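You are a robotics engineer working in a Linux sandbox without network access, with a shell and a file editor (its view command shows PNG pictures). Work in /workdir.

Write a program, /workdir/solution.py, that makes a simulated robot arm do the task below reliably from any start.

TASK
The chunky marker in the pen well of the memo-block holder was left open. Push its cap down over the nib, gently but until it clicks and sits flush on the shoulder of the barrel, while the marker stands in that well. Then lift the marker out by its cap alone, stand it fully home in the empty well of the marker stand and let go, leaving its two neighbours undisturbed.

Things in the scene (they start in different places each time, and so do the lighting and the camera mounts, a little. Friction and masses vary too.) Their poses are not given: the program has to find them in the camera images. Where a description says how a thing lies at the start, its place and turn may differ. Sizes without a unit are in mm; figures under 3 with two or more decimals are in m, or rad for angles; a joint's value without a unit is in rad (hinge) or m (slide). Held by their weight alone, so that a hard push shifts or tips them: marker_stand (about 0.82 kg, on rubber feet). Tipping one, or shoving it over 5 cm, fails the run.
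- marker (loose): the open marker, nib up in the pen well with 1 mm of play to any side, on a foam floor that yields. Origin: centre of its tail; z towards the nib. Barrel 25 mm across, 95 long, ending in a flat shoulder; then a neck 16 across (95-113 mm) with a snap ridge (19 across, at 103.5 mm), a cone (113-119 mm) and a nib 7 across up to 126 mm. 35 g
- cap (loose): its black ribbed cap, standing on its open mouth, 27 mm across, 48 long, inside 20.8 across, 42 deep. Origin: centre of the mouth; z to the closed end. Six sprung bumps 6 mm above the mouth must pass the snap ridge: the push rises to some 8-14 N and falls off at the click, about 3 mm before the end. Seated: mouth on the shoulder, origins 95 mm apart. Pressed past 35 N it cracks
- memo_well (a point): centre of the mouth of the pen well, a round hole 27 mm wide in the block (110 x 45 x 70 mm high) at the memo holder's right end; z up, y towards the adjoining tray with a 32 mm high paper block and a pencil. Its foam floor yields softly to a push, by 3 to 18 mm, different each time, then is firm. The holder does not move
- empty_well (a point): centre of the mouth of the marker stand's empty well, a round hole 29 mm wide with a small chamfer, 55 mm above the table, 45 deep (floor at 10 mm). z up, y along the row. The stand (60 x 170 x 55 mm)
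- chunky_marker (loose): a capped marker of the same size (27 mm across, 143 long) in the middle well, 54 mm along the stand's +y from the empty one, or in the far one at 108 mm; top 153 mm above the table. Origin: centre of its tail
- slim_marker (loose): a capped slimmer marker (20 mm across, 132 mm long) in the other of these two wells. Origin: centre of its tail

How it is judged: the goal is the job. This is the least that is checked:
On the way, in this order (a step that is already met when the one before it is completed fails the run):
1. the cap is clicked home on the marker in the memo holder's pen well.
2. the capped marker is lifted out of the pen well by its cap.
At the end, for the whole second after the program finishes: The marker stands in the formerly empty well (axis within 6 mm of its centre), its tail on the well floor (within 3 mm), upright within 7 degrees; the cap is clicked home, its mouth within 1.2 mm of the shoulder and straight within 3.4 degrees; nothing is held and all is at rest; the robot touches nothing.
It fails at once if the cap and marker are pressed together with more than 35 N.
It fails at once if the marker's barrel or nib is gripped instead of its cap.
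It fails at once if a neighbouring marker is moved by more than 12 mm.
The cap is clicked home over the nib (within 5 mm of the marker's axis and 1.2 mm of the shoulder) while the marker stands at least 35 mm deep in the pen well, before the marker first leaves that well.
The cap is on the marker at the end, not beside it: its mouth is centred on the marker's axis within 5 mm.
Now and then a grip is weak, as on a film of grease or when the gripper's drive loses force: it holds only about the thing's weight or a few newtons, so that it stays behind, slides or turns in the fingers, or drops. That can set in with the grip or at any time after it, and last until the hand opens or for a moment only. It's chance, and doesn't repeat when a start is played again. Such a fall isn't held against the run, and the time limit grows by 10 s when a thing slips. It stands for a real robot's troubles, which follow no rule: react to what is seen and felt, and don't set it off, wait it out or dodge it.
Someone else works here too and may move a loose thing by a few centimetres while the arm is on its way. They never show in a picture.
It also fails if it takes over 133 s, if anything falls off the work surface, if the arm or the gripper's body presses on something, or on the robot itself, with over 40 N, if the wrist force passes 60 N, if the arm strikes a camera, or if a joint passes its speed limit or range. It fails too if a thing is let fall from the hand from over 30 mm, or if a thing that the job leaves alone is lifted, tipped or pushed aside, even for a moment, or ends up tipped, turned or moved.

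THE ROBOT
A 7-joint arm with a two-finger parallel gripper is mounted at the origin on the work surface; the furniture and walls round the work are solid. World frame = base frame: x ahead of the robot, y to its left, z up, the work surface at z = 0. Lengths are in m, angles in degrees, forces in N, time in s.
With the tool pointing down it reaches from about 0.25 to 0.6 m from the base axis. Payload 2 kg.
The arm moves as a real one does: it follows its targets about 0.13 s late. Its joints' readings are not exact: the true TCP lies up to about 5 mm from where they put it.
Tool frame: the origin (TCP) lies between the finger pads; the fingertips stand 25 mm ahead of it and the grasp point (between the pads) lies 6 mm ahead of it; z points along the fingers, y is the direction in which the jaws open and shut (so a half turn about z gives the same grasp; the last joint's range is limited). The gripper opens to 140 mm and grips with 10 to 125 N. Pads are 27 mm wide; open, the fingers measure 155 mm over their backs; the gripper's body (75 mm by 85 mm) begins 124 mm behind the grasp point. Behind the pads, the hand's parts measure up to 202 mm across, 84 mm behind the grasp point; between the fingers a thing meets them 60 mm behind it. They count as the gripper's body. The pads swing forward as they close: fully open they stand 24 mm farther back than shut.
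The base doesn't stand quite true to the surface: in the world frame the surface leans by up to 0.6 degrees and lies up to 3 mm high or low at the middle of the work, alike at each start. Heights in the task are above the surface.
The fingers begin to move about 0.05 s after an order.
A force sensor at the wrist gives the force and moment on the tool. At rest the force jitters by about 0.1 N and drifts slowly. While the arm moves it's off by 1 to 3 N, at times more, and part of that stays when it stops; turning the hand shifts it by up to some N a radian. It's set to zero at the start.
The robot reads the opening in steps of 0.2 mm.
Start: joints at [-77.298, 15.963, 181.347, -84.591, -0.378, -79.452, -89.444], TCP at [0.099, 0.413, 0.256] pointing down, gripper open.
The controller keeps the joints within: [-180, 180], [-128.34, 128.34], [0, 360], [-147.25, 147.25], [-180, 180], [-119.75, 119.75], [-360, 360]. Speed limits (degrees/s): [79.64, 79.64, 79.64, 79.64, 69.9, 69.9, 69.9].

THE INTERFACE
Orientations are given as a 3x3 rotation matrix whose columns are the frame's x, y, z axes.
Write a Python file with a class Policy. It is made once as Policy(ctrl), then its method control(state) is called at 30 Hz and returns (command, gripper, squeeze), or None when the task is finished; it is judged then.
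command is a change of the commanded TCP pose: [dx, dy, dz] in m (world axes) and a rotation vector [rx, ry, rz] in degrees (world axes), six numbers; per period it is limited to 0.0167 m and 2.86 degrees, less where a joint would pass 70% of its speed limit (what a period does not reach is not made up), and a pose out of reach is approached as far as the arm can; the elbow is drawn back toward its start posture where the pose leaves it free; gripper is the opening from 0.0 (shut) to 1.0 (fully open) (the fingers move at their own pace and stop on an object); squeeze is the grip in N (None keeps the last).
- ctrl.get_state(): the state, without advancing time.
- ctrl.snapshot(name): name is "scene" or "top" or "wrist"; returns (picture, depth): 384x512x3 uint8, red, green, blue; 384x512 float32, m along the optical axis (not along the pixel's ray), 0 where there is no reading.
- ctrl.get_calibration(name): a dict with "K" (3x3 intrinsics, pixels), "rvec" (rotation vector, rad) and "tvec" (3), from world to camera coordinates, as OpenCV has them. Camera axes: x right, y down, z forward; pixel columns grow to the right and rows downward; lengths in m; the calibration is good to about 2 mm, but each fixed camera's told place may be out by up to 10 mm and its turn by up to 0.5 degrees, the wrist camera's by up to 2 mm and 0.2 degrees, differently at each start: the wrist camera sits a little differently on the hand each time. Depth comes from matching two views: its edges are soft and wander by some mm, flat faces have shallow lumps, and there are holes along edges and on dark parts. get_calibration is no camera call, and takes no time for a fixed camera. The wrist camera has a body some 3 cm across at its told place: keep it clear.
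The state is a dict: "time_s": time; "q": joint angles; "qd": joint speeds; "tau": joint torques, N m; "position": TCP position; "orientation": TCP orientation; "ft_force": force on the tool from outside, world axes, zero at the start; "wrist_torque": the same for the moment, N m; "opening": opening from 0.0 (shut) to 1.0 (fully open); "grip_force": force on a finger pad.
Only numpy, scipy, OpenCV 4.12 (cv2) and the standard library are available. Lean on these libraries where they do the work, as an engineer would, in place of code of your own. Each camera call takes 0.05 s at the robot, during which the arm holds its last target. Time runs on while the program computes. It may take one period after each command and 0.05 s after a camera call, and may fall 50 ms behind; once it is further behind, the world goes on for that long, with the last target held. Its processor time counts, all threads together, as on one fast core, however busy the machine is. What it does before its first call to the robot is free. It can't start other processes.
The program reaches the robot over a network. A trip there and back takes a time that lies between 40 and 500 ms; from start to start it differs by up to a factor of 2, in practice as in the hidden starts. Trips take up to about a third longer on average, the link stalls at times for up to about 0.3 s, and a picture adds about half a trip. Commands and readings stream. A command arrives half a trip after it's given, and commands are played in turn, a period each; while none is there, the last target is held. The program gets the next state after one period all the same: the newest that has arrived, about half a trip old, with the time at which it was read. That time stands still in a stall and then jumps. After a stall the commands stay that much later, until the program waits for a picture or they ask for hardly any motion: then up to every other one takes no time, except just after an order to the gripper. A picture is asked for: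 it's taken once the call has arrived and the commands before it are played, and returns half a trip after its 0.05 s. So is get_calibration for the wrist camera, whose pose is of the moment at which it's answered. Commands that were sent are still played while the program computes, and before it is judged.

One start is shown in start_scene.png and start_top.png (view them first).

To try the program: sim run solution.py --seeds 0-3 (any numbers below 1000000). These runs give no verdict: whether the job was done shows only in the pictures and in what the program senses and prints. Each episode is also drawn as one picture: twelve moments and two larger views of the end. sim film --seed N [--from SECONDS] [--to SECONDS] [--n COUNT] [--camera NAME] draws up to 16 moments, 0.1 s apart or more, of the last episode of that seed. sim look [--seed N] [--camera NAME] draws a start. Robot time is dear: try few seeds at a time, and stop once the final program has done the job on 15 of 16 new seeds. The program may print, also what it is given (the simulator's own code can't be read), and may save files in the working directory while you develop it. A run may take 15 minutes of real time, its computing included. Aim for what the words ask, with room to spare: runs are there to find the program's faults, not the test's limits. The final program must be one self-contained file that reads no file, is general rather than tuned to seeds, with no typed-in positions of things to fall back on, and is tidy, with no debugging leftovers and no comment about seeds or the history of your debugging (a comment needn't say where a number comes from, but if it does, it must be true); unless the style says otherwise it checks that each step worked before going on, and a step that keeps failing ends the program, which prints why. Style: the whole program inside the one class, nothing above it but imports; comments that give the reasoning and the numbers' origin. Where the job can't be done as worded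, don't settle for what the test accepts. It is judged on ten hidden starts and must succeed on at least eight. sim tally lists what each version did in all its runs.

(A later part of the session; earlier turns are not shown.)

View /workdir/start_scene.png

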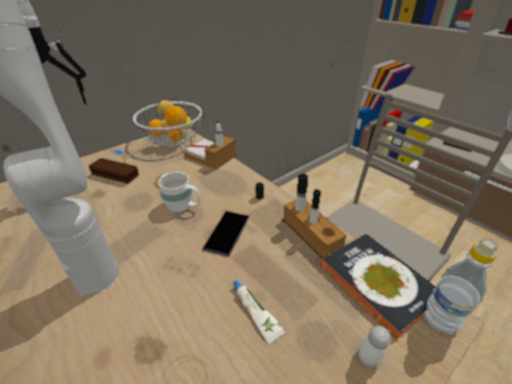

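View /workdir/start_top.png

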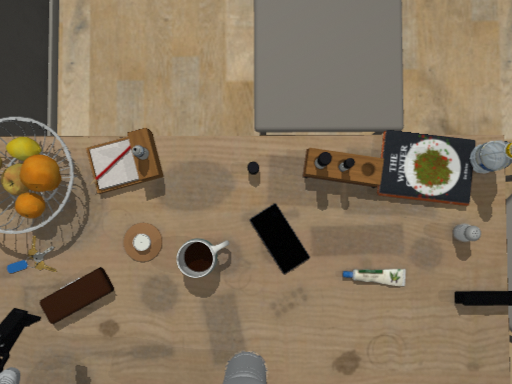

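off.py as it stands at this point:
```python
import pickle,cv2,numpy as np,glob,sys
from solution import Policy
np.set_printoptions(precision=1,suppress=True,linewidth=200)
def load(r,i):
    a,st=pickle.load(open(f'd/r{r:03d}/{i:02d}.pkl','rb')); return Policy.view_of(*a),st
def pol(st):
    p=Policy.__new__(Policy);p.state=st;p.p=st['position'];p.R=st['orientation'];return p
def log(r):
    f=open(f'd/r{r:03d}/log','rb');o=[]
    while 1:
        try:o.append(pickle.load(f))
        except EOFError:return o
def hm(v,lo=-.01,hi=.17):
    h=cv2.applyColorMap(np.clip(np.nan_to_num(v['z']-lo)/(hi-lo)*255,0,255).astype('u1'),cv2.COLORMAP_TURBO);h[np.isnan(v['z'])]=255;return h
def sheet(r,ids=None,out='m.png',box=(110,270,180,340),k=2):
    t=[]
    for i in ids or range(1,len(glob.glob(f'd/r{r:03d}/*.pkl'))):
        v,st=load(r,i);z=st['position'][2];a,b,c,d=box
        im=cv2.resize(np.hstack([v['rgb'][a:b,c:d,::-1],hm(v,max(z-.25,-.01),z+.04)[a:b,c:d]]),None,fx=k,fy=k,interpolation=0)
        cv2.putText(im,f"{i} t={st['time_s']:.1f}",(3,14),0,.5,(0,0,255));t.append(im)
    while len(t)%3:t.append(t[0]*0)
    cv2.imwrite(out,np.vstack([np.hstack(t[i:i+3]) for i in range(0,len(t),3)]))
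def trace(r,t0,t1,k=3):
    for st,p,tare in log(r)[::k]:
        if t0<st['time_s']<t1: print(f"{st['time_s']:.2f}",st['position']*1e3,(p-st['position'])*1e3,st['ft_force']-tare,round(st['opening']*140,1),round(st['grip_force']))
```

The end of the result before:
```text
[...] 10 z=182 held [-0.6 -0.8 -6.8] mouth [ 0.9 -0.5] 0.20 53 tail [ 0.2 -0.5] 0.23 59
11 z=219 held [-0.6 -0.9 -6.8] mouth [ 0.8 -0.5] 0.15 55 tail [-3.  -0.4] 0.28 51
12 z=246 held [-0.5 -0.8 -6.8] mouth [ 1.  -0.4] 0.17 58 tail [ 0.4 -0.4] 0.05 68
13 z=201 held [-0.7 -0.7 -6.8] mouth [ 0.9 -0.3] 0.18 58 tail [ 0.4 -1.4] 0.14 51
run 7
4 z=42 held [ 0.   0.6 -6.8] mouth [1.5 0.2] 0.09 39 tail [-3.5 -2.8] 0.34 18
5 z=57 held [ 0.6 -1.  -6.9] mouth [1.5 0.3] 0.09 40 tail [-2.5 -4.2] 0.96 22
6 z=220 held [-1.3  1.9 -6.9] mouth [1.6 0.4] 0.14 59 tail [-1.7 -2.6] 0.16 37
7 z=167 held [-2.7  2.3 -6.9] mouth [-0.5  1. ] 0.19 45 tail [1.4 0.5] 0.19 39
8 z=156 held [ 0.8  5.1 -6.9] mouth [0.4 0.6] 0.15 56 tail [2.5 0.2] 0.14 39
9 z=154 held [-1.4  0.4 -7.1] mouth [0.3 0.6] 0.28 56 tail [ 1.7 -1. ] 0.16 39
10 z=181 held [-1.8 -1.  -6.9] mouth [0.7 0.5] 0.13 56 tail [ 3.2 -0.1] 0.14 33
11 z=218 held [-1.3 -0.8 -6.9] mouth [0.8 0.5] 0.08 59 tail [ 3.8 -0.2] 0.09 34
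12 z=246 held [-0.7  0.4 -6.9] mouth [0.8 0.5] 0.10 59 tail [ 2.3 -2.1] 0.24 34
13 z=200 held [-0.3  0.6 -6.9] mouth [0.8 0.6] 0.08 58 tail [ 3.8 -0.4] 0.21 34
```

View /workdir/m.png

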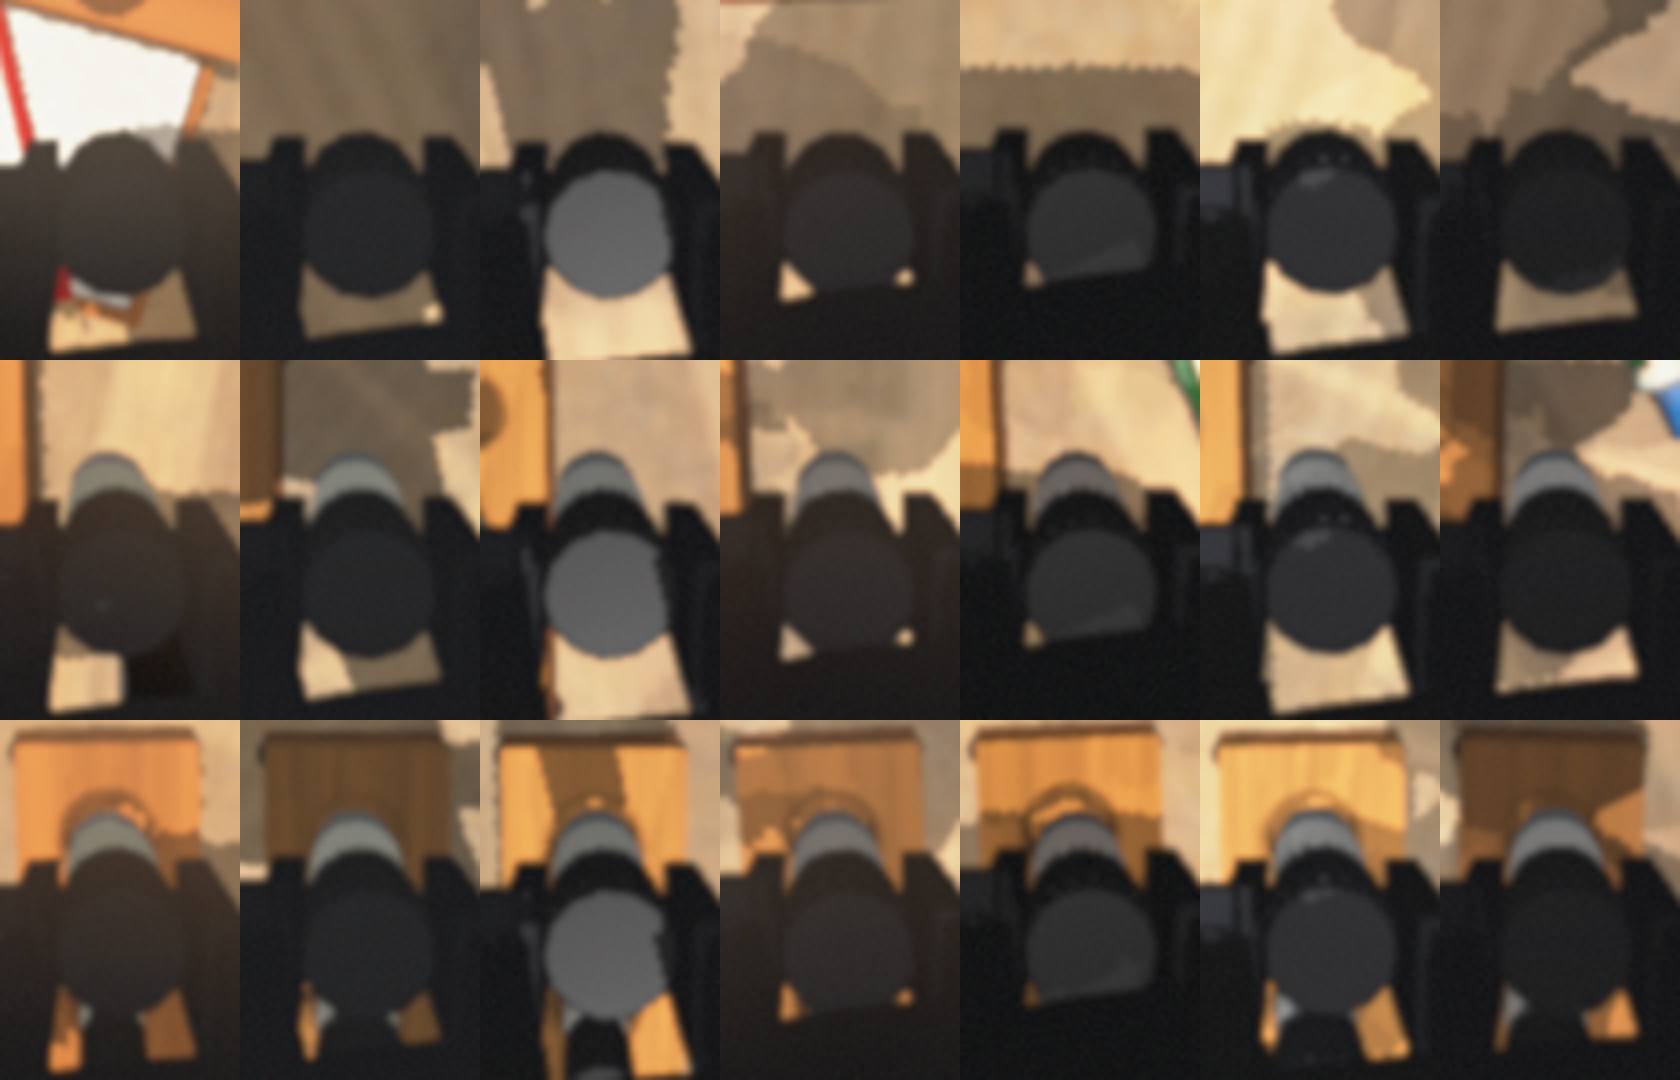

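```bash
cd /workdir; cat > solution.py <<'E'
import cv2
import numpy as np
from scipy.optimize import least_squares
from scipy.spatial.transform import Rotation


class Policy:
    """Caps the marker in the memo holder and moves it to the stand's empty well.

    The top camera says roughly where things are. Everything that has to fit is
    measured with the wrist camera, both the target and the thing in the hand, so
    the errors of the arm and of the camera's mount cancel. Contacts are made by
    feel. The job is one generator that yields a command per control period.
    """

    # Sizes from the task description, in m.
    CAP_D, CAP_L = 0.027, 0.048
    BARREL_D, BARREL_L, NIB_L, CAPPED_L = 0.025, 0.095, 0.126, 0.143
    BLOCK_H, BLOCK_SIZE, FOAM = 0.070, (0.045, 0.110), 0.018
    STAND_H, STAND_SIZE = 0.055, (0.060, 0.170)
    WELL_D, WELL_DEPTH, WELL_PITCH = 0.029, 0.045, 0.054
    STROKE, TIP = 0.140, 0.025  # full opening; fingertips ahead of the TCP
    DT = 1 / 30
    UP = np.array([0.0, 0.0, 1.0])

    BITE = 0.032    # the pads cover this much of the cap and stay 16 mm clear of the barrel
    JAWS = 0.056    # open, with 14 mm to spare on each side of the cap
    SQUEEZE = 50.0  # N; carries the hardest push at a friction coefficient of 0.25
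    TRAVEL = 0.21   # TCP height with the fingertips 3 cm above the tallest marker

    class Failed(Exception):
        """The job cannot go on."""

    class Retry(Exception):
        """A step did not work: let go, find the cap anew and grip it again."""

    def __init__(self, ctrl):
        self.ctrl = ctrl
        self.state = ctrl.get_state()
        self.p, self.R = self.tcp, np.array(self.state["orientation"])  # commanded pose
        self.home = self.p
        self.jaws = self.STROKE
        self.tare = np.zeros(3)
        self.stale = 0          # periods since the last fresh state
        self.pushes = []        # upward forces felt while lowering
        self.held = 0.0         # height of the held cap's top above the TCP
        self.on_marker = False  # the cap is over the nib
        self.clicked = False    # ... and pushed home
        self.script = self.job()

    def control(self, state):
        self.stale = self.stale + 1 if state["time_s"] == self.state["time_s"] else 0
        self.state = state
        try:
            return next(self.script), self.jaws / self.STROKE, self.SQUEEZE
        except StopIteration:
            self.say("done")
        except self.Failed as why:
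            self.say(f"giving up: {why}")
        return None

    def say(self, text):
        print(f"{self.state['time_s']:6.1f} s  {text}")

    # ------------------------------------------------------------------ motion

    @property
    def tcp(self):
        return np.array(self.state["position"])

    @property
    def force(self):
        return self.state["ft_force"] - self.tare

    @property
    def gap(self):
        return self.state["opening"] * self.STROKE

    @staticmethod
    def down(x):
        """Hand pointing down with its x axis along x; the camera is on the -x side."""
        x = np.array([x[0], x[1], 0.0]) / np.hypot(x[0], x[1])
        return np.column_stack([x, [x[1], -x[0], 0.0], [0.0, 0.0, -1.0]])

    @staticmethod
    def turned(rotvec, R):
        return Rotation.from_rotvec(rotvec).as_matrix() @ R

    def step(self, p, R=None):
        R = self.R if R is None else R
        command = np.r_[p - self.p, Rotation.from_matrix(R @ self.R.T).as_rotvec(degrees=True)]
        self.p, self.R = np.array(p), R
        return command

    def glide(self, p, R=None, speed=0.22):
        """Command a straight move with soft ends, without waiting for the arm."""
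        p0, R0 = self.p, self.R
        shift = np.array(p) - p0
        turn = Rotation.from_matrix((R0 if R is None else R) @ R0.T).as_rotvec()
        # The last joint also undoes the base's swing; 0.7 rad/s is under its cut-off
        # of 70% of 69.9 degrees/s, beyond which the controller drops motion.
        swing = np.arctan2(p[1], p[0]) - np.arctan2(p0[1], p0[0])
        angle = max(np.linalg.norm(turn), np.linalg.norm(turn - swing * self.UP), abs(swing))
        length = np.linalg.norm(shift)
        ramp = np.clip(np.sqrt(max(length, 0.3 * angle) / 0.5), 0.15, 0.5)
        cruise = max(length / speed, angle / 0.7, ramp)
        pace = np.convolve(np.ones(int(cruise / self.DT) + 1), np.hanning(int(ramp / self.DT) + 3)[1:-1])
        for a in np.cumsum(pace) / pace.sum():
            yield self.step(p0 + a * shift, self.turned(a * turn, R0))

    def arrived(self, within):
        askew = Rotation.from_matrix(self.state["orientation"] @ self.R.T).magnitude()
        return np.linalg.norm(self.tcp - self.p) < within and askew < within / 0.2

    def settle(self):
        """Wait until the arm is at its target, or has stopped short of it."""
        seen = []
        for _ in range(150):
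            yield np.zeros(6)
            if not self.stale:
                seen.append(self.tcp)
                if len(seen) > 3 and self.arrived(0.0006):
                    return
                # 30 fresh states outlast the longest delay of the link and the arm.
                if len(seen) > 30 and np.ptp(seen[-8:], axis=0).max() < 0.0002:
                    return

    def go(self, p, R=None, speed=0.22):
        """Move and make sure of arriving."""
        R = self.R if R is None else R
        for _ in range(3):
            yield from self.glide(p, R, speed)
            yield from self.settle()
            if self.arrived(0.002):
                return
            if np.linalg.norm(self.force) > 8:
                raise self.Retry("the hand has met something on its way")
            self.say(f"short {(self.tcp-p)*1e3}")
            self.p, self.R = self.tcp, np.array(self.state["orientation"])
        raise self.Failed(f"the arm does not reach {np.round(p, 3)}")

    def travel(self, p, R):
        """Rise first, then cross to p."""
        if self.p[2] < p[2] - 0.002:
            yield from self.glide([*self.p[:2], p[2]])
        yield from self.go(p, R)

    def set_jaws(self, width):
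        self.jaws = width
        gaps = []
        for _ in range(120):
            yield np.zeros(6)
            if not self.stale:
                gaps.append(self.gap)
                there = abs(self.gap - width) < 0.003 or (width == 0 and self.gap < self.JAWS - 0.01)
                if there and len(gaps) > 5 and np.ptp(gaps[-5:]) < 0.0005:
                    return

    def zero_force(self):
        """Motion leaves an offset on the sensor, so it is zeroed before each contact."""
        readings = []
        for _ in range(6):
            yield np.zeros(6)
            readings.append(self.state["ft_force"])
        self.tare = np.mean(readings, axis=0)

    def lower(self, xy, z_end, speed, enough=lambda push: push > 3):
        """Go down over xy by feel. True if the push became enough, False at z_end.

        The arm is a spring of about 3 N/mm (measured), so the force is bounded
        whatever the link does by keeping the target only a few mm ahead of where
        the arm was last seen. A push also bends the arm outward; the sideways
        target undoes that and gives way to sideways forces.
        """
        for _ in range(round(15 / self.DT)):
            push, z = max(self.force[2], 0.0), self.tcp[2]
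            self.pushes.append(push)
            if enough(push):
                return True
            if z < z_end + 0.0005:
                return False
            if self.stale > 2:
                yield np.zeros(6)
                continue
            v = np.interp(push, [2, 6, 15], [speed, min(speed, 0.0035), 0.002])
            floor = max(z - max(0.0035, 0.5 * v) - push / 3000, z_end - push / 1500 - 0.0003)
            side = self.force[:2]
            side = side * (1 - 0.5 / max(np.linalg.norm(side), 0.5))  # 0.5 N is noise
            drift = np.clip(xy - self.tcp[:2] + 0.0007 * side, -0.005, 0.005)
            yield self.step(np.r_[self.p[:2] + drift * self.DT,
                                  min(self.p[2], max(self.p[2] - v * self.DT, floor))])
        raise self.Retry("the hand neither goes down nor meets anything")

    def let_go(self):
        """Take the load off the arm, open, and rise clear of the cap."""
        yield from self.glide(self.tcp, speed=0.015)
        yield from self.set_jaws(self.JAWS)
        yield from self.glide(self.p + 0.065 * self.UP)

    # ------------------------------------------------------------------ pictures

    @staticmethod
    def pose_of(calibration):
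        R = cv2.Rodrigues(np.array(calibration["rvec"], float))[0].T
        return R, -R @ np.ravel(calibration["tvec"])

    def look(self, name="wrist"):
        rgb, depth = self.ctrl.snapshot(name)
        self.state = self.ctrl.get_state()
        if name == "wrist":  # the arm is at rest, so its state gives the camera's pose
            K, R, eye = self.mount
            R, eye = self.state["orientation"] @ R, self.tcp + self.state["orientation"] @ eye
        else:
            calibration = self.ctrl.get_calibration(name)
            K, (R, eye) = calibration["K"], self.pose_of(calibration)
        return self.view_of(rgb, depth, K, R, eye)

    @staticmethod
    def view_of(rgb, depth, K, R, eye):
        """A picture with each pixel's ray and world point (NaN without depth)."""
        v, u = np.indices(depth.shape, dtype=np.float32)
        rays = np.dstack([u, v, np.ones_like(u)]) @ (R @ np.linalg.inv(K)).T.astype(np.float32)
        xyz = eye.astype(np.float32) + rays * np.where(depth > 0, depth, np.nan)[..., None]
        value = cv2.max(cv2.max(rgb[..., 0], rgb[..., 1]), rgb[..., 2])
        return dict(rgb=rgb, value=value, xyz=xyz, z=xyz[..., 2], rays=rays, eye=eye, K=K, R=R)

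    @staticmethod
    def on_level(view, mask, z):
        """Where the rays of the masked pixels meet the height z; free of depth noise."""
        rays = view["rays"][mask]
        return view["eye"][:2] + rays[:, :2] * ((z - view["eye"][2]) / rays[:, 2:])

    @staticmethod
    def around(view, xy, radius):
        return np.hypot(view["xyz"][..., 0] - xy[0], view["xyz"][..., 1] - xy[1]) < radius

    @staticmethod
    def clean(mask, close=3, open_=3):
        """Fill small holes, then drop specks; the sizes are in pixels."""
        mask = mask.astype(np.uint8)
        for operation, size in ((cv2.MORPH_CLOSE, close), (cv2.MORPH_OPEN, open_)):
            mask = cv2.morphologyEx(mask, operation, cv2.getStructuringElement(cv2.MORPH_ELLIPSE, (size, size)))
        return mask > 0

    @staticmethod
    def blobs(mask, least, most=np.inf):
        _, labels, stats, _ = cv2.connectedComponentsWithStats(mask.astype(np.uint8), connectivity=4)
        return [labels == i for i, area in enumerate(stats[:, cv2.CC_STAT_AREA]) if i and least <= area <= most]

    @staticmethod
    def outline(xy):
        """Centre, long direction and (short, long) sides of the box round the points."""
        centre, (w, h), angle = cv2.minAreaRect(xy.astype(np.float32))
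        angle = np.radians(angle + (90 if h > w else 0))
        return np.array(centre), np.array([np.cos(angle), np.sin(angle)]), np.sort([w, h])

    @staticmethod
    def in_reach(xy):
        return 0.2 < np.linalg.norm(xy) < 0.62

    def heights(self, view):
        """Each pixel's height above the table, which is fitted as a plane."""
        points = view["xyz"][::4, ::4][self.around(view, (0, 0), 0.65)[::4, ::4]].astype(float)
        design = np.c_[points[:, :2], np.ones(len(points))]
        plane = np.zeros(3)
        for band in (0.025, 0.010, 0.005, 0.004):
            flat = np.abs(points[:, 2] - design @ plane) < band
            plane = np.linalg.lstsq(design[flat], points[flat, 2], rcond=None)[0]
        return view["z"] - view["xyz"][..., :2] @ plane[:2] - plane[2]

    # ------------------------------------------------------------------ finding things from above

    def find_slab(self, view, height, top, size, name):
        """Centre and long direction of the box that best has the given height and size."""
        found = []
        for blob in self.blobs(self.clean(height > top - 0.015), 150):
            centre, axis, sides = self.outline(self.on_level(view, blob, np.nanpercentile(view["z"][blob], 40)))
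            if self.in_reach(centre):
                misfit = np.abs(sides - size).sum() + abs(np.nanpercentile(height[blob], 40) - top)
                found.append((misfit, centre, axis))
        misfit, centre, axis = min(found, key=lambda f: f[0], default=(np.inf, None, None))
        if misfit > 0.05:
            raise self.Failed(f"the {name} is not to be seen")
        return centre, axis

    def survey(self):
        """Find the stand, its empty well and the memo holder's block."""
        view = self.look("top")
        height = self.heights(view)
        self.stand, row = self.find_slab(view, height, self.STAND_H, self.STAND_SIZE, "marker stand")
        elsewhere = np.where(self.around(view, self.stand, 0.095), 0.0, height)
        self.block, _ = self.find_slab(view, elsewhere, self.BLOCK_H, self.BLOCK_SIZE, "memo holder")
        # The empty well is at the end where little rises above the stand.
        bare = [np.sum(self.around(view, self.stand + s * self.WELL_PITCH * row, 0.02)
                       & (height < self.STAND_H + 0.008)) for s in (1, -1)]
        self.row = row if bare[0] < bare[1] else -row  # from the empty well to its neighbours
        return view

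    def cap_candidates(self, view):
        """Places of dark, cap-sized things that stand out of the table, likeliest first."""
        height = self.heights(view)
        dark = view["value"] < 0.6 * np.median(view["value"][np.abs(height) < 0.01])
        found = []
        for blob in self.blobs(self.clean(dark & ~(height < 0.016) & ~(height > 0.075), 1, 3), 20, 400):
            centre, _, sides = self.outline(self.on_level(view, blob, 0.04))
            on_stand = np.abs(self.down(self.row)[:2, :2] @ (centre - self.stand)) < np.flip(self.STAND_SIZE) / 2
            if self.in_reach(centre) and not on_stand.all():
                blind = np.mean(np.isnan(height[blob]))  # dark parts may have no depth at all
                found.append((np.abs(sides - self.CAP_D).sum() + 0.015 * blind, centre))
        return [centre for misfit, centre in sorted(found, key=lambda f: f[0]) if misfit < 0.05]

    # ------------------------------------------------------------------ measuring with the wrist camera

    def find_cap(self, view, xy, radius, low, high):
        """Centre of the upright cap's top, within radius of xy and between two heights."""
        mask = (view["z"] > low) & (view["z"] < high) & self.around(view, xy, radius + 0.03)
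        found = []
        for blob in self.blobs(self.clean(mask, 5, 7), 60):
            z = np.nanpercentile(view["z"][blob], 70)
            disc = self.clean(blob & ~(view["z"] < z - 0.005), 3, 5)
            if disc.sum() < 60:
                continue
            centre, _, sides = self.outline(self.on_level(view, disc, z))
            dark = np.median(view["value"][disc]) < 140
            if dark and np.abs(sides - self.CAP_D).max() < 0.009 and np.linalg.norm(centre - xy) < radius:
                z = np.nanmedian(view["z"][disc])
                found.append(np.r_[self.on_level(view, disc, z).mean(axis=0), z])
        return min(found, key=lambda top: np.linalg.norm(top[:2] - xy), default=None)

    def find_nib(self, view):
        """Tip of the open marker's nib."""
        near = self.around(view, self.block, 0.045)
        level = near & (np.abs(view["z"] - self.BLOCK_H) < 0.01)
        if level.sum() < 200:
            return None
        above = view["z"] - np.median(view["z"][level])
        blobs = self.blobs(self.clean(near & (above > 0.06) & (above < 0.095)), 30)
        if not blobs:
            return None
        marker = max(blobs, key=np.sum)
        z = np.nanpercentile(view["z"][marker], 90)
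        xy = self.on_level(view, marker & (view["z"] > z - 0.006), z).mean(axis=0)
        # The nib is a dark dot on the light cone, which is sharper than its depth.
        close = marker & self.around(view, xy, 0.006)
        darkest, lightest = np.percentile(view["value"][close], [3, 90])
        if lightest > 1.4 * darkest:
            xy = self.on_level(view, close & (view["value"] < (darkest + lightest) / 2), z).mean(axis=0)
        # Depth rounds off so thin a tip: contact comes about 6 mm higher than it shows.
        return np.r_[xy, z + 0.006]

    def find_well(self, view, xy):
        """Centre of the mouth of the empty well near xy."""
        top = self.around(view, xy, 0.05) & (np.abs(view["z"] - self.STAND_H) < 0.01)
        if top.sum() < 200:
            return None
        z = np.median(view["z"][top])
        for blob in self.blobs(self.clean(~(view["z"] > z - 0.008), 1, 5), 80, 2000):
            # Seen aslant, the hole is bounded by the near rim and by the far wall 8 mm down.
            points = self.on_level(view, blob, z - 0.004)
            centre, _, sides = self.outline(points)
            if np.abs(sides - self.WELL_D).max() < 0.008 and np.linalg.norm(centre - xy) < 0.035:
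                return np.r_[points.mean(axis=0), z]
        return None

    def fit_rim(self, view, image, centre, radius, reach):
        """Fit a level circle to the edge where image rises outward, on the camera's side.

        Only that side of a held thing shows against the background; the hand hides
        the rest. The edge is sought within reach pixels of the circle round centre.
        Returns the fitted centre's xy, or None without a clean edge.
        """
        centre = np.array(centre)
        angles = np.arctan2(-self.R[1, 0], -self.R[0, 0]) + np.radians(np.linspace(-45, 45, 21))
        normals = np.c_[np.cos(angles), np.sin(angles), np.zeros_like(angles)]
        pixel = np.linalg.norm(centre - view["eye"]) / view["K"][0, 0]
        for span in (reach, 3, 3):
            out = np.arange(-span, span + 0.1, 0.25) * pixel
            uv = (centre + normals[:, None] * (radius + out)[:, None] - view["eye"]) @ view["R"] @ view["K"].T
            uv = (uv[..., :2] / uv[..., 2:]).astype(np.float32)
            profile = cv2.remap(image, uv[..., 0], uv[..., 1], cv2.INTER_CUBIC)
            rise = profile[:, 4:] - profile[:, :-4]
            weight = np.maximum(rise - 0.7 * rise.max(axis=1, keepdims=True), 1e-9)
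            edge = weight @ out[2:-2] / weight.sum(axis=1)
            fit = least_squares(lambda d: normals[:, :2] @ d - edge, np.zeros(2), loss="soft_l1", f_scale=0.3 * pixel)
            centre[:2] += fit.x
        return centre[:2] if np.median(np.abs(fit.fun)) < 0.5 * pixel else None

    def mouth_offset(self, view):
        """The held cap's mouth, sideways from the TCP: black against anything."""
        centre = self.tcp + (self.held - self.CAP_L) * self.UP
        xy = self.fit_rim(view, np.minimum(view["value"], 150).astype(np.float32), centre, self.CAP_D / 2, 5)
        return np.zeros(2) if xy is None else xy - self.tcp[:2]

    def tail_offset(self, view, mouth):
        """The held marker's tail, sideways from the TCP: grey against the wooden stand."""
        rgb = view["rgb"].astype(np.float32) + 10
        warmth = np.log(rgb[..., 0] / rgb[..., 2])  # the same in light and in shadow
        centre = self.tcp + np.r_[mouth, self.held - self.CAPPED_L]
        xy = self.fit_rim(view, warmth, centre, self.BARREL_D / 2, 10)
        return mouth if xy is None else xy - self.tcp[:2]

    def cap_height(self, view):
        """Height of the held cap's top above the TCP."""
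        core = self.around(view, self.tcp, 0.007) & (np.abs(view["z"] - self.tcp[2]) < 0.04)
        if self.gap < 0.7 * self.CAP_D or core.sum() < 20:
            raise self.Retry("the hand is empty")
        return float(np.median(view["z"][core])) - self.tcp[2]

    def has_slid(self, view):
        """Measure the held cap anew; True if it has moved along the fingers."""
        before, self.held = self.held, self.cap_height(view)
        slid = abs(self.held - before) > 0.0015  # the measurement repeats to 0.2 mm
        if slid:
            self.say(f"the cap has slid {(self.held - before) * 1000:+.0f} mm in the fingers")
        return slid

    def clearance(self, points, p, R):
        """Least distance from the points to the open hand, which comes along its z axis."""
        x, y, z = ((points - p) @ R).T
        parts = [(0.014, self.JAWS / 2 + 0.014, self.TIP),  # pads: half sizes in x and y, front in z
                 (0.020, self.JAWS / 2 + 0.048, -0.015),    # finger links
                 (0.038, 0.043, -0.118)]                    # body
        return min(np.max([np.abs(x) - hx, np.abs(y) - hy, z - front], axis=0).min(initial=1.0)
                   for hx, hy, front in parts)

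    def obstacles(self, view):
        """Points above the table, without the hand and the smear round its outline."""
        hand = cv2.dilate((view["z"] > self.tcp[2] - self.TIP - 0.01).astype(np.uint8), np.ones((11, 11))) > 0
        return view["xyz"][self.clean(view["z"] > 0.008, 1, 3) & ~hand][::2]

    # ------------------------------------------------------------------ the steps

    def look_at(self, xy, z):
        """A wrist picture from straight above xy."""
        yield from self.travel(np.r_[xy + 0.045 * self.row, z], self.down(self.row))
        return self.look()

    def measure_marker(self):
        for _ in range(3):
            view = yield from self.look_at(self.block, self.TRAVEL)
            self.nib = self.find_nib(view)
            if self.nib is not None:
                points = self.obstacles(view)
                near = np.linalg.norm(points[:, :2] - self.nib[:2], axis=1) < 0.06
                self.holder_points = points[near & (points[:, 2] > self.BLOCK_H - 0.01)]
                return
        raise self.Failed("no open marker is to be seen in the pen well")

    def locate_cap(self):
        """Find the cap's top with the wrist camera, starting where it was last known."""
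        for attempt in range(2):
            for xy in self.guesses:
                if self.on_marker:
                    view = yield from self.look_at(xy, self.TRAVEL + 0.03)
                    top = self.find_cap(view, xy, 0.025, self.CAPPED_L - 0.01, self.TRAVEL - 0.005)
                else:
                    view = yield from self.look_at(xy, self.TRAVEL)
                    top = self.find_cap(view, xy, 0.1, self.CAP_L - 0.012, self.CAP_L + 0.014)
                if top is not None:
                    self.guesses = [top[:2]]
                    return top, view
            yield from self.travel(self.home, self.down(self.row))
            self.look("scene")
            self.guesses = self.cap_candidates(self.look("top"))[:2]
            break
        raise self.Failed("the cap is not to be found")

    def grasp(self, top, view):
        """Grip the upright cap from above, with the hand turned so that it has room."""
        sink = (self.TIP - self.BITE) * self.UP
        points = np.r_[self.obstacles(view), self.holder_points]
        distance = np.linalg.norm(points[:, :2] - top[:2], axis=1)
        points = points[(distance > 0.024) & (distance < 0.13)]
        poses = [self.turned(np.radians(a) * self.UP, self.down(self.row)) for a in sorted(range(-90, 91, 10), key=abs)]
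        room = [min(self.clearance(points, top + sink, R), 0.012) for R in poses]
        self.say(f"room {max(room):.3f} turn {np.argmax(room)}")
        if max(room) < 0:
            raise self.Retry("there is no room for the hand at the cap")
        yield from self.glide([*top[:2], self.p[2]], poses[np.argmax(room)])
        # A last look from close by, in case someone has moved it meanwhile.
        yield from self.go(top + (self.TIP + 0.015) * self.UP)
        top = self.find_cap(self.look(), top[:2], 0.008, top[2] - 0.012, top[2] + 0.008)
        if top is None:
            raise self.Retry("the cap is no longer where it was")
        yield from self.go(top + sink, speed=0.1)
        yield from self.set_jaws(0.0)
        self.held = self.cap_height(self.look())
        self.say(f"cap gripped {self.held*1e3:.1f} {self.gap*1e3:.1f} {self.state['grip_force']:.0f}")

    def lift(self, xy, rises):
        """Lift straight up in stages; what slides in the fingers is set down again."""
        top = self.tcp[2] + self.held
        for rise in rises:
            yield from self.go(np.r_[xy, top + rise - self.held], speed=0.08)
            if self.has_slid(self.look()):
                yield from self.zero_force()
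                yield from self.lower(xy, top - self.held, 0.02)
                raise self.Retry("the grip is too weak for lifting")

    def thread_cap(self):
        """Carry the cap to the marker and lower it over the nib. Returns the TCP's xy."""
        touch = self.nib[2] + self.CAP_L  # the cap's top when its mouth is at the nib
        yield from self.travel(np.r_[self.nib[:2], touch + 0.025 - self.held], self.down(self.row))
        self.guesses.append(self.nib[:2])
        view = self.look()
        self.has_slid(view)
        xy = self.nib[:2] - self.mouth_offset(view)
        self.say(f"mouth {self.mouth_offset(view)*1e3}")
        yield from self.go(np.r_[xy, touch + 0.004 - self.held])
        yield from self.zero_force()
        self.on_marker, self.guesses = True, [self.nib[:2]]
        # The bumps meet the neck 18 mm further down; any force before is the rim on the nib.
        blocked = yield from self.lower(xy, touch - 0.016 - self.held, 0.015)
        if blocked:
            self.say("blocked")
        return xy

    def click_felt(self):
        """The push has risen past 5 N (the click takes 8 or more) and fallen off again."""
        peak = np.maximum.accumulate(self.pushes)
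        return bool(np.any((peak > 5) & (peak - self.pushes > 2.5)))

    def press_cap(self, xy):
        """Push the cap home.

        The foam makes the depth unknown, so force decides: 15 N after the click
        closes the gap, and without a felt click 22 N is well past the hardest click
        (14 N) and well short of cracking (35 N). Yielding foam and a sliding grip feel
        alike, so the cap is checked every 9 mm, before the pads could reach the barrel.
        """
        shoulder = self.nib[2] - self.NIB_L + self.BARREL_L
        self.pushes = []
        while True:
            firm = yield from self.lower(xy, self.tcp[2] - 0.009, 0.008,
                                         lambda push: push > (15 if self.click_felt() else 22))
            if self.has_slid(self.look()):
                raise self.Retry("the grip is too weak for the push")
            sunk = shoulder - (self.tcp[2] + self.held - self.CAP_L)
            self.say(f"sunk {sunk*1e3:.1f} {self.force} {self.click_felt()}")
            if firm and sunk > 0:
                break
            if firm:
                raise self.Retry("the cap is stuck above the shoulder")
            if sunk > self.FOAM + 0.01:
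                raise self.Retry("the cap meets nothing firm")
        self.clicked = True
        self.say(f"cap home ({'click felt' if self.click_felt() else 'firm'}, at most {max(self.pushes):.0f} N)")

    def carry_marker(self):
        """Carry the marker round the stand's near side and measure the empty well from beside it."""
        R = self.down(self.row)
        side = R[:2, 1] * (1 if R[:2, 1] @ self.stand < 0 else -1)
        well = self.stand - self.WELL_PITCH * self.row
        # The tail clears the block even if the cap slides all the way down the pads.
        z = self.BLOCK_H + self.BITE + 0.015 + self.CAPPED_L - self.held
        yield from self.glide(np.r_[self.p[:2], z])
        if (self.p[:2] - well) @ self.row > 0.03 and (self.p[:2] - well) @ side < 0.08:
            yield from self.glide(np.r_[self.stand + 0.1 * self.row + 0.085 * side, z], R)
        yield from self.go(np.r_[well + 0.055 * side + 0.01 * self.row, z], R)
        self.guesses = [well]
        for _ in range(3):
            view = self.look()
            self.has_slid(view)
            found = self.find_well(view, well)
            if found is not None:
                return found
        raise self.Failed("the empty well is not to be seen")

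    def aim_tail(self, well):
        """Bring the tail just over the well, the marker plumb. Returns the TCP's xy."""
        tail = np.zeros(2)
        yield from self.glide(np.r_[well[:2], self.p[2]])
        for _ in range(3):
            yield from self.go(np.r_[well[:2] - tail, well[2] + 0.008 + self.CAPPED_L - self.held])
            view = self.look()
            self.has_slid(view)
            mouth = self.mouth_offset(view)
            tail = self.tail_offset(view, mouth)
            self.say(f"mouth {mouth*1e3} tail {tail*1e3}")
            # A marker can only turn about the line between the pads.
            lean = (mouth - tail) @ self.R[:2, 0] / self.BARREL_L
            if abs(lean) < np.radians(2.5):
                break
            yield from self.glide(self.p, self.turned(lean * self.R[:, 1], self.R))
            tail = np.zeros(2)
        return well[:2] - tail

    def stand_marker(self, well):
        """Lower the marker to the well's floor, feeling for the hole if it lands on the rim."""
        aim = yield from self.aim_tail(well)
        touch = well[2] + self.CAPPED_L  # the cap's top when the tail is at the mouth
        # The hole leaves 2 mm all round, so tries 3.5 mm apart leave no gap between them.
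        ring = [0.0035 * np.array([np.cos(a), np.sin(a)]) for a in np.radians([0, 180, 60, 240, 120, 300])]
        for offset in [np.zeros(2)] + ring:
            xy = aim + self.R[:2, :2] @ offset
            yield from self.glide(np.r_[self.tcp[:2], touch + 0.003 - self.held])
            yield from self.go(np.r_[xy, self.p[2]])
            yield from self.zero_force()
            blocked = yield from self.lower(xy, touch - 0.007 - self.held, 0.008)
            self.has_slid(self.look())
            self.say(f"entry {blocked} {self.force}")
            if self.tcp[2] + self.held < touch - 0.005:
                break
        else:
            raise self.Failed("the marker does not enter the well")
        floor = touch - self.WELL_DEPTH - self.held
        yield from self.lower(xy, floor + 0.005, 0.025)
        yield from self.lower(xy, floor - 0.005, 0.005)
        self.say(f"floor {(self.tcp[2]-floor)*1e3:.1f} {self.force}")
        yield from self.let_go()
        yield from self.settle()
        height = touch - self.WELL_DEPTH
        # Leaning in the well, the top can be 12 mm off its centre.
        top = self.find_cap(self.look(), well[:2], 0.018, height - 0.012, height + 0.02)
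        if top is None or abs(top[2] - height) > 0.0025:
            raise self.Retry("the marker does not stand on the well's floor")
        self.say(f"the marker stands in the well, its top {(top[2] - height) * 1000:+.1f} mm from the expected height")

    def job(self):
        calibration = self.ctrl.get_calibration("wrist")
        R, eye = self.pose_of(calibration)
        self.mount = calibration["K"], self.R.T @ R, self.R.T @ (eye - self.p)
        candidates = self.cap_candidates(self.survey())
        self.jaws = self.JAWS
        yield from self.measure_marker()
        # The top camera is out by nearly the same shift everywhere; the nib tells by how much.
        self.shift = self.nib[:2] - self.block
        self.block, self.stand = self.block + self.shift, self.stand + self.shift
        self.guesses = [xy + self.shift for xy in candidates[:2]]
        for _ in range(6):
            try:
                yield from self.grasp(*(yield from self.locate_cap()))
                xy = self.p[:2]
                if self.on_marker:
                    yield from self.zero_force()
                else:
                    yield from self.lift(xy, [0.015])
                    xy = yield from self.thread_cap()
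                if not self.clicked:
                    yield from self.press_cap(xy)
                clear = self.BLOCK_H + 0.012 + self.CAPPED_L - self.tcp[2] - self.held
                yield from self.lift(xy, [0.02, clear])
                yield from self.stand_marker((yield from self.carry_marker()))
                return
            except self.Retry as why:
                self.say(f"{why}; trying again")
                yield from self.let_go()
        raise self.Failed("too many tries have gone wrong")
E
cat > an4.py <<'E'
from off import *
for r in range(1,8):
    n=len(glob.glob(f'd/r{r:03d}/*.pkl'))
    v,st=load(r,0);p=pol(st);p.look=lambda n:v
    c=p.cap_candidates(p.survey());print(r,np.array(c[:2])*1e3,p.block*1e3,p.stand*1e3)
    if r>1:
        v,st=load(r,1);p.state=st;print(' nib',p.find_nib(v)*1e3, 'mug',np.nanpercentile(v['z'][p.around(v,(.27,.09),.08)&(v['z']<.13)],99))
        v,st=load(r,2);p.state=st;t=p.find_cap(v,c[0],.1,.036,.062);print(' cap',t*1e3,end='')
        v,st=load(r,3);p.state=st;print(p.find_cap(v,t[:2],.008,.036,.058)*1e3)
    for i in (6,n-3,n-2):
        v,st=load(r,i);p.state=st;p.R=A=st['orientation'];p.held=p.cap_height(v);m=p.mouth_offset(v)
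        print('  ',i,m@A[:2,:2]*1e3,p.tail_offset(v,m)@A[:2,:2]*1e3, p.find_well(v,p.stand-.054*p.row)*1e3 if i==n-3 else '')
E
python3 an4.py
```

```text
1 [[ 488.5  -15.9]
 [ 310.3 -486. ]] [433.7 124.6] [ 424.  -121.3]
   6 [0.7 1.6] [1.9 0.4] 
   10 [1.  1.5] [2.5 2.1] [ 443.8 -189.7   58. ]
   11 [1.1 1.5] [1.6 2.7] 
2 [[ 524.3   54. ]
 [ 326.8 -488.3]] [469.1 151.5] [ 445.9 -143.9]
 nib [470.7 160.1 155.9] mug 0.086012766
 cap [516.3  80.9  47.6][514.9  80.1  48.5]
   6 [2.3 0.2] [-3.4 -0.2] 
   12 [1.5 0.4] [1.4 0.1] [ 485.  -181.3   56.7]
   13 [1.5 0.4] [1.  0.2] 
3 [[463.2 -75.4]
 [286.5  80.2]] [451.9 190.1] [ 380.8 -201.7]
 nib [446.7 189.4 155.4] mug 0.08750406
 cap [471.8 -87.6  49.7][472.1 -89.5  49.7]
   6 [ 2.4 -0.3] [-2.4 -1.2] 
   12 [ 1.4 -0.6] [ 2.5 -0.6] [ 358.9 -258.7   57.8]
   13 [ 1.5 -0.4] [ 1.4 -0.7] 
4 [[ 438.1  -54.3]
 [ 310.1 -477.6]] [473.1 203.2] [ 455.  -184.6]
 nib [480.7 201.4 154.9] mug 0.08565673
 cap [447.  -61.   47.3][447.4 -63.1  47.7]
   6 [ 2.2 -0.2] [-4.2  0.2] 
   12 [1.3 0.2] [ 2.1 -0.2] [ 463.7 -246.9   56.4]
   13 [ 1.4 -0.1] [1.5 0.1] 
5 [[ 423.4  114.9]
 [ 321.7 -487.4]] [438.9 201.2] [ 353.1 -261.6]
 nib [439.6 198.8 154.9] mug 0.0869945
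 cap [422.5 112.2  47.6][422.3 111.4  47.8]
   6 [ 1.9 -0.5] [-5.   0.3] 
   11 [ 1.5 -0.5] [ 2.8 -0.7] [ 333.  -312.6   57.9]
   12 [ 1.5 -0.5] [ 2.3 -1.3] 
6 [[462.6  -4.7]
 [371.7 456.6]] [466.7 183.1] [ 476.3 -147. ]
 nib [468.1 184.5 157.4] mug 0.08867265
 cap [466.   -2.4  50.3][465.9  -3.4  50.6]
   6 [ 1.5 -0.6] [-3.1 -0.2] 
   12 [ 0.9 -0.4] [ 1.5 -0.5] [ 493.8 -196.9   59.4]
   13 [ 0.8 -0.4] [ 1.  -0.4] 
7 [[ 484.7  100.2]
 [ 326.5 -489.9]] [430.  208.5] [ 347.5 -237.6]
 nib [428.4 206.2 155.1] mug 0.08694804
 cap [486.7  99.2  48.3][486.6  98.4  48.7]
   6 [1.6 0.4] [-4.1 -1.4] 
   12 [0.9 0.5] [1.3 0.4] [ 317.2 -285.7   57.6]
   13 [0.8 0.6] [ 0.2 -0. ]
```

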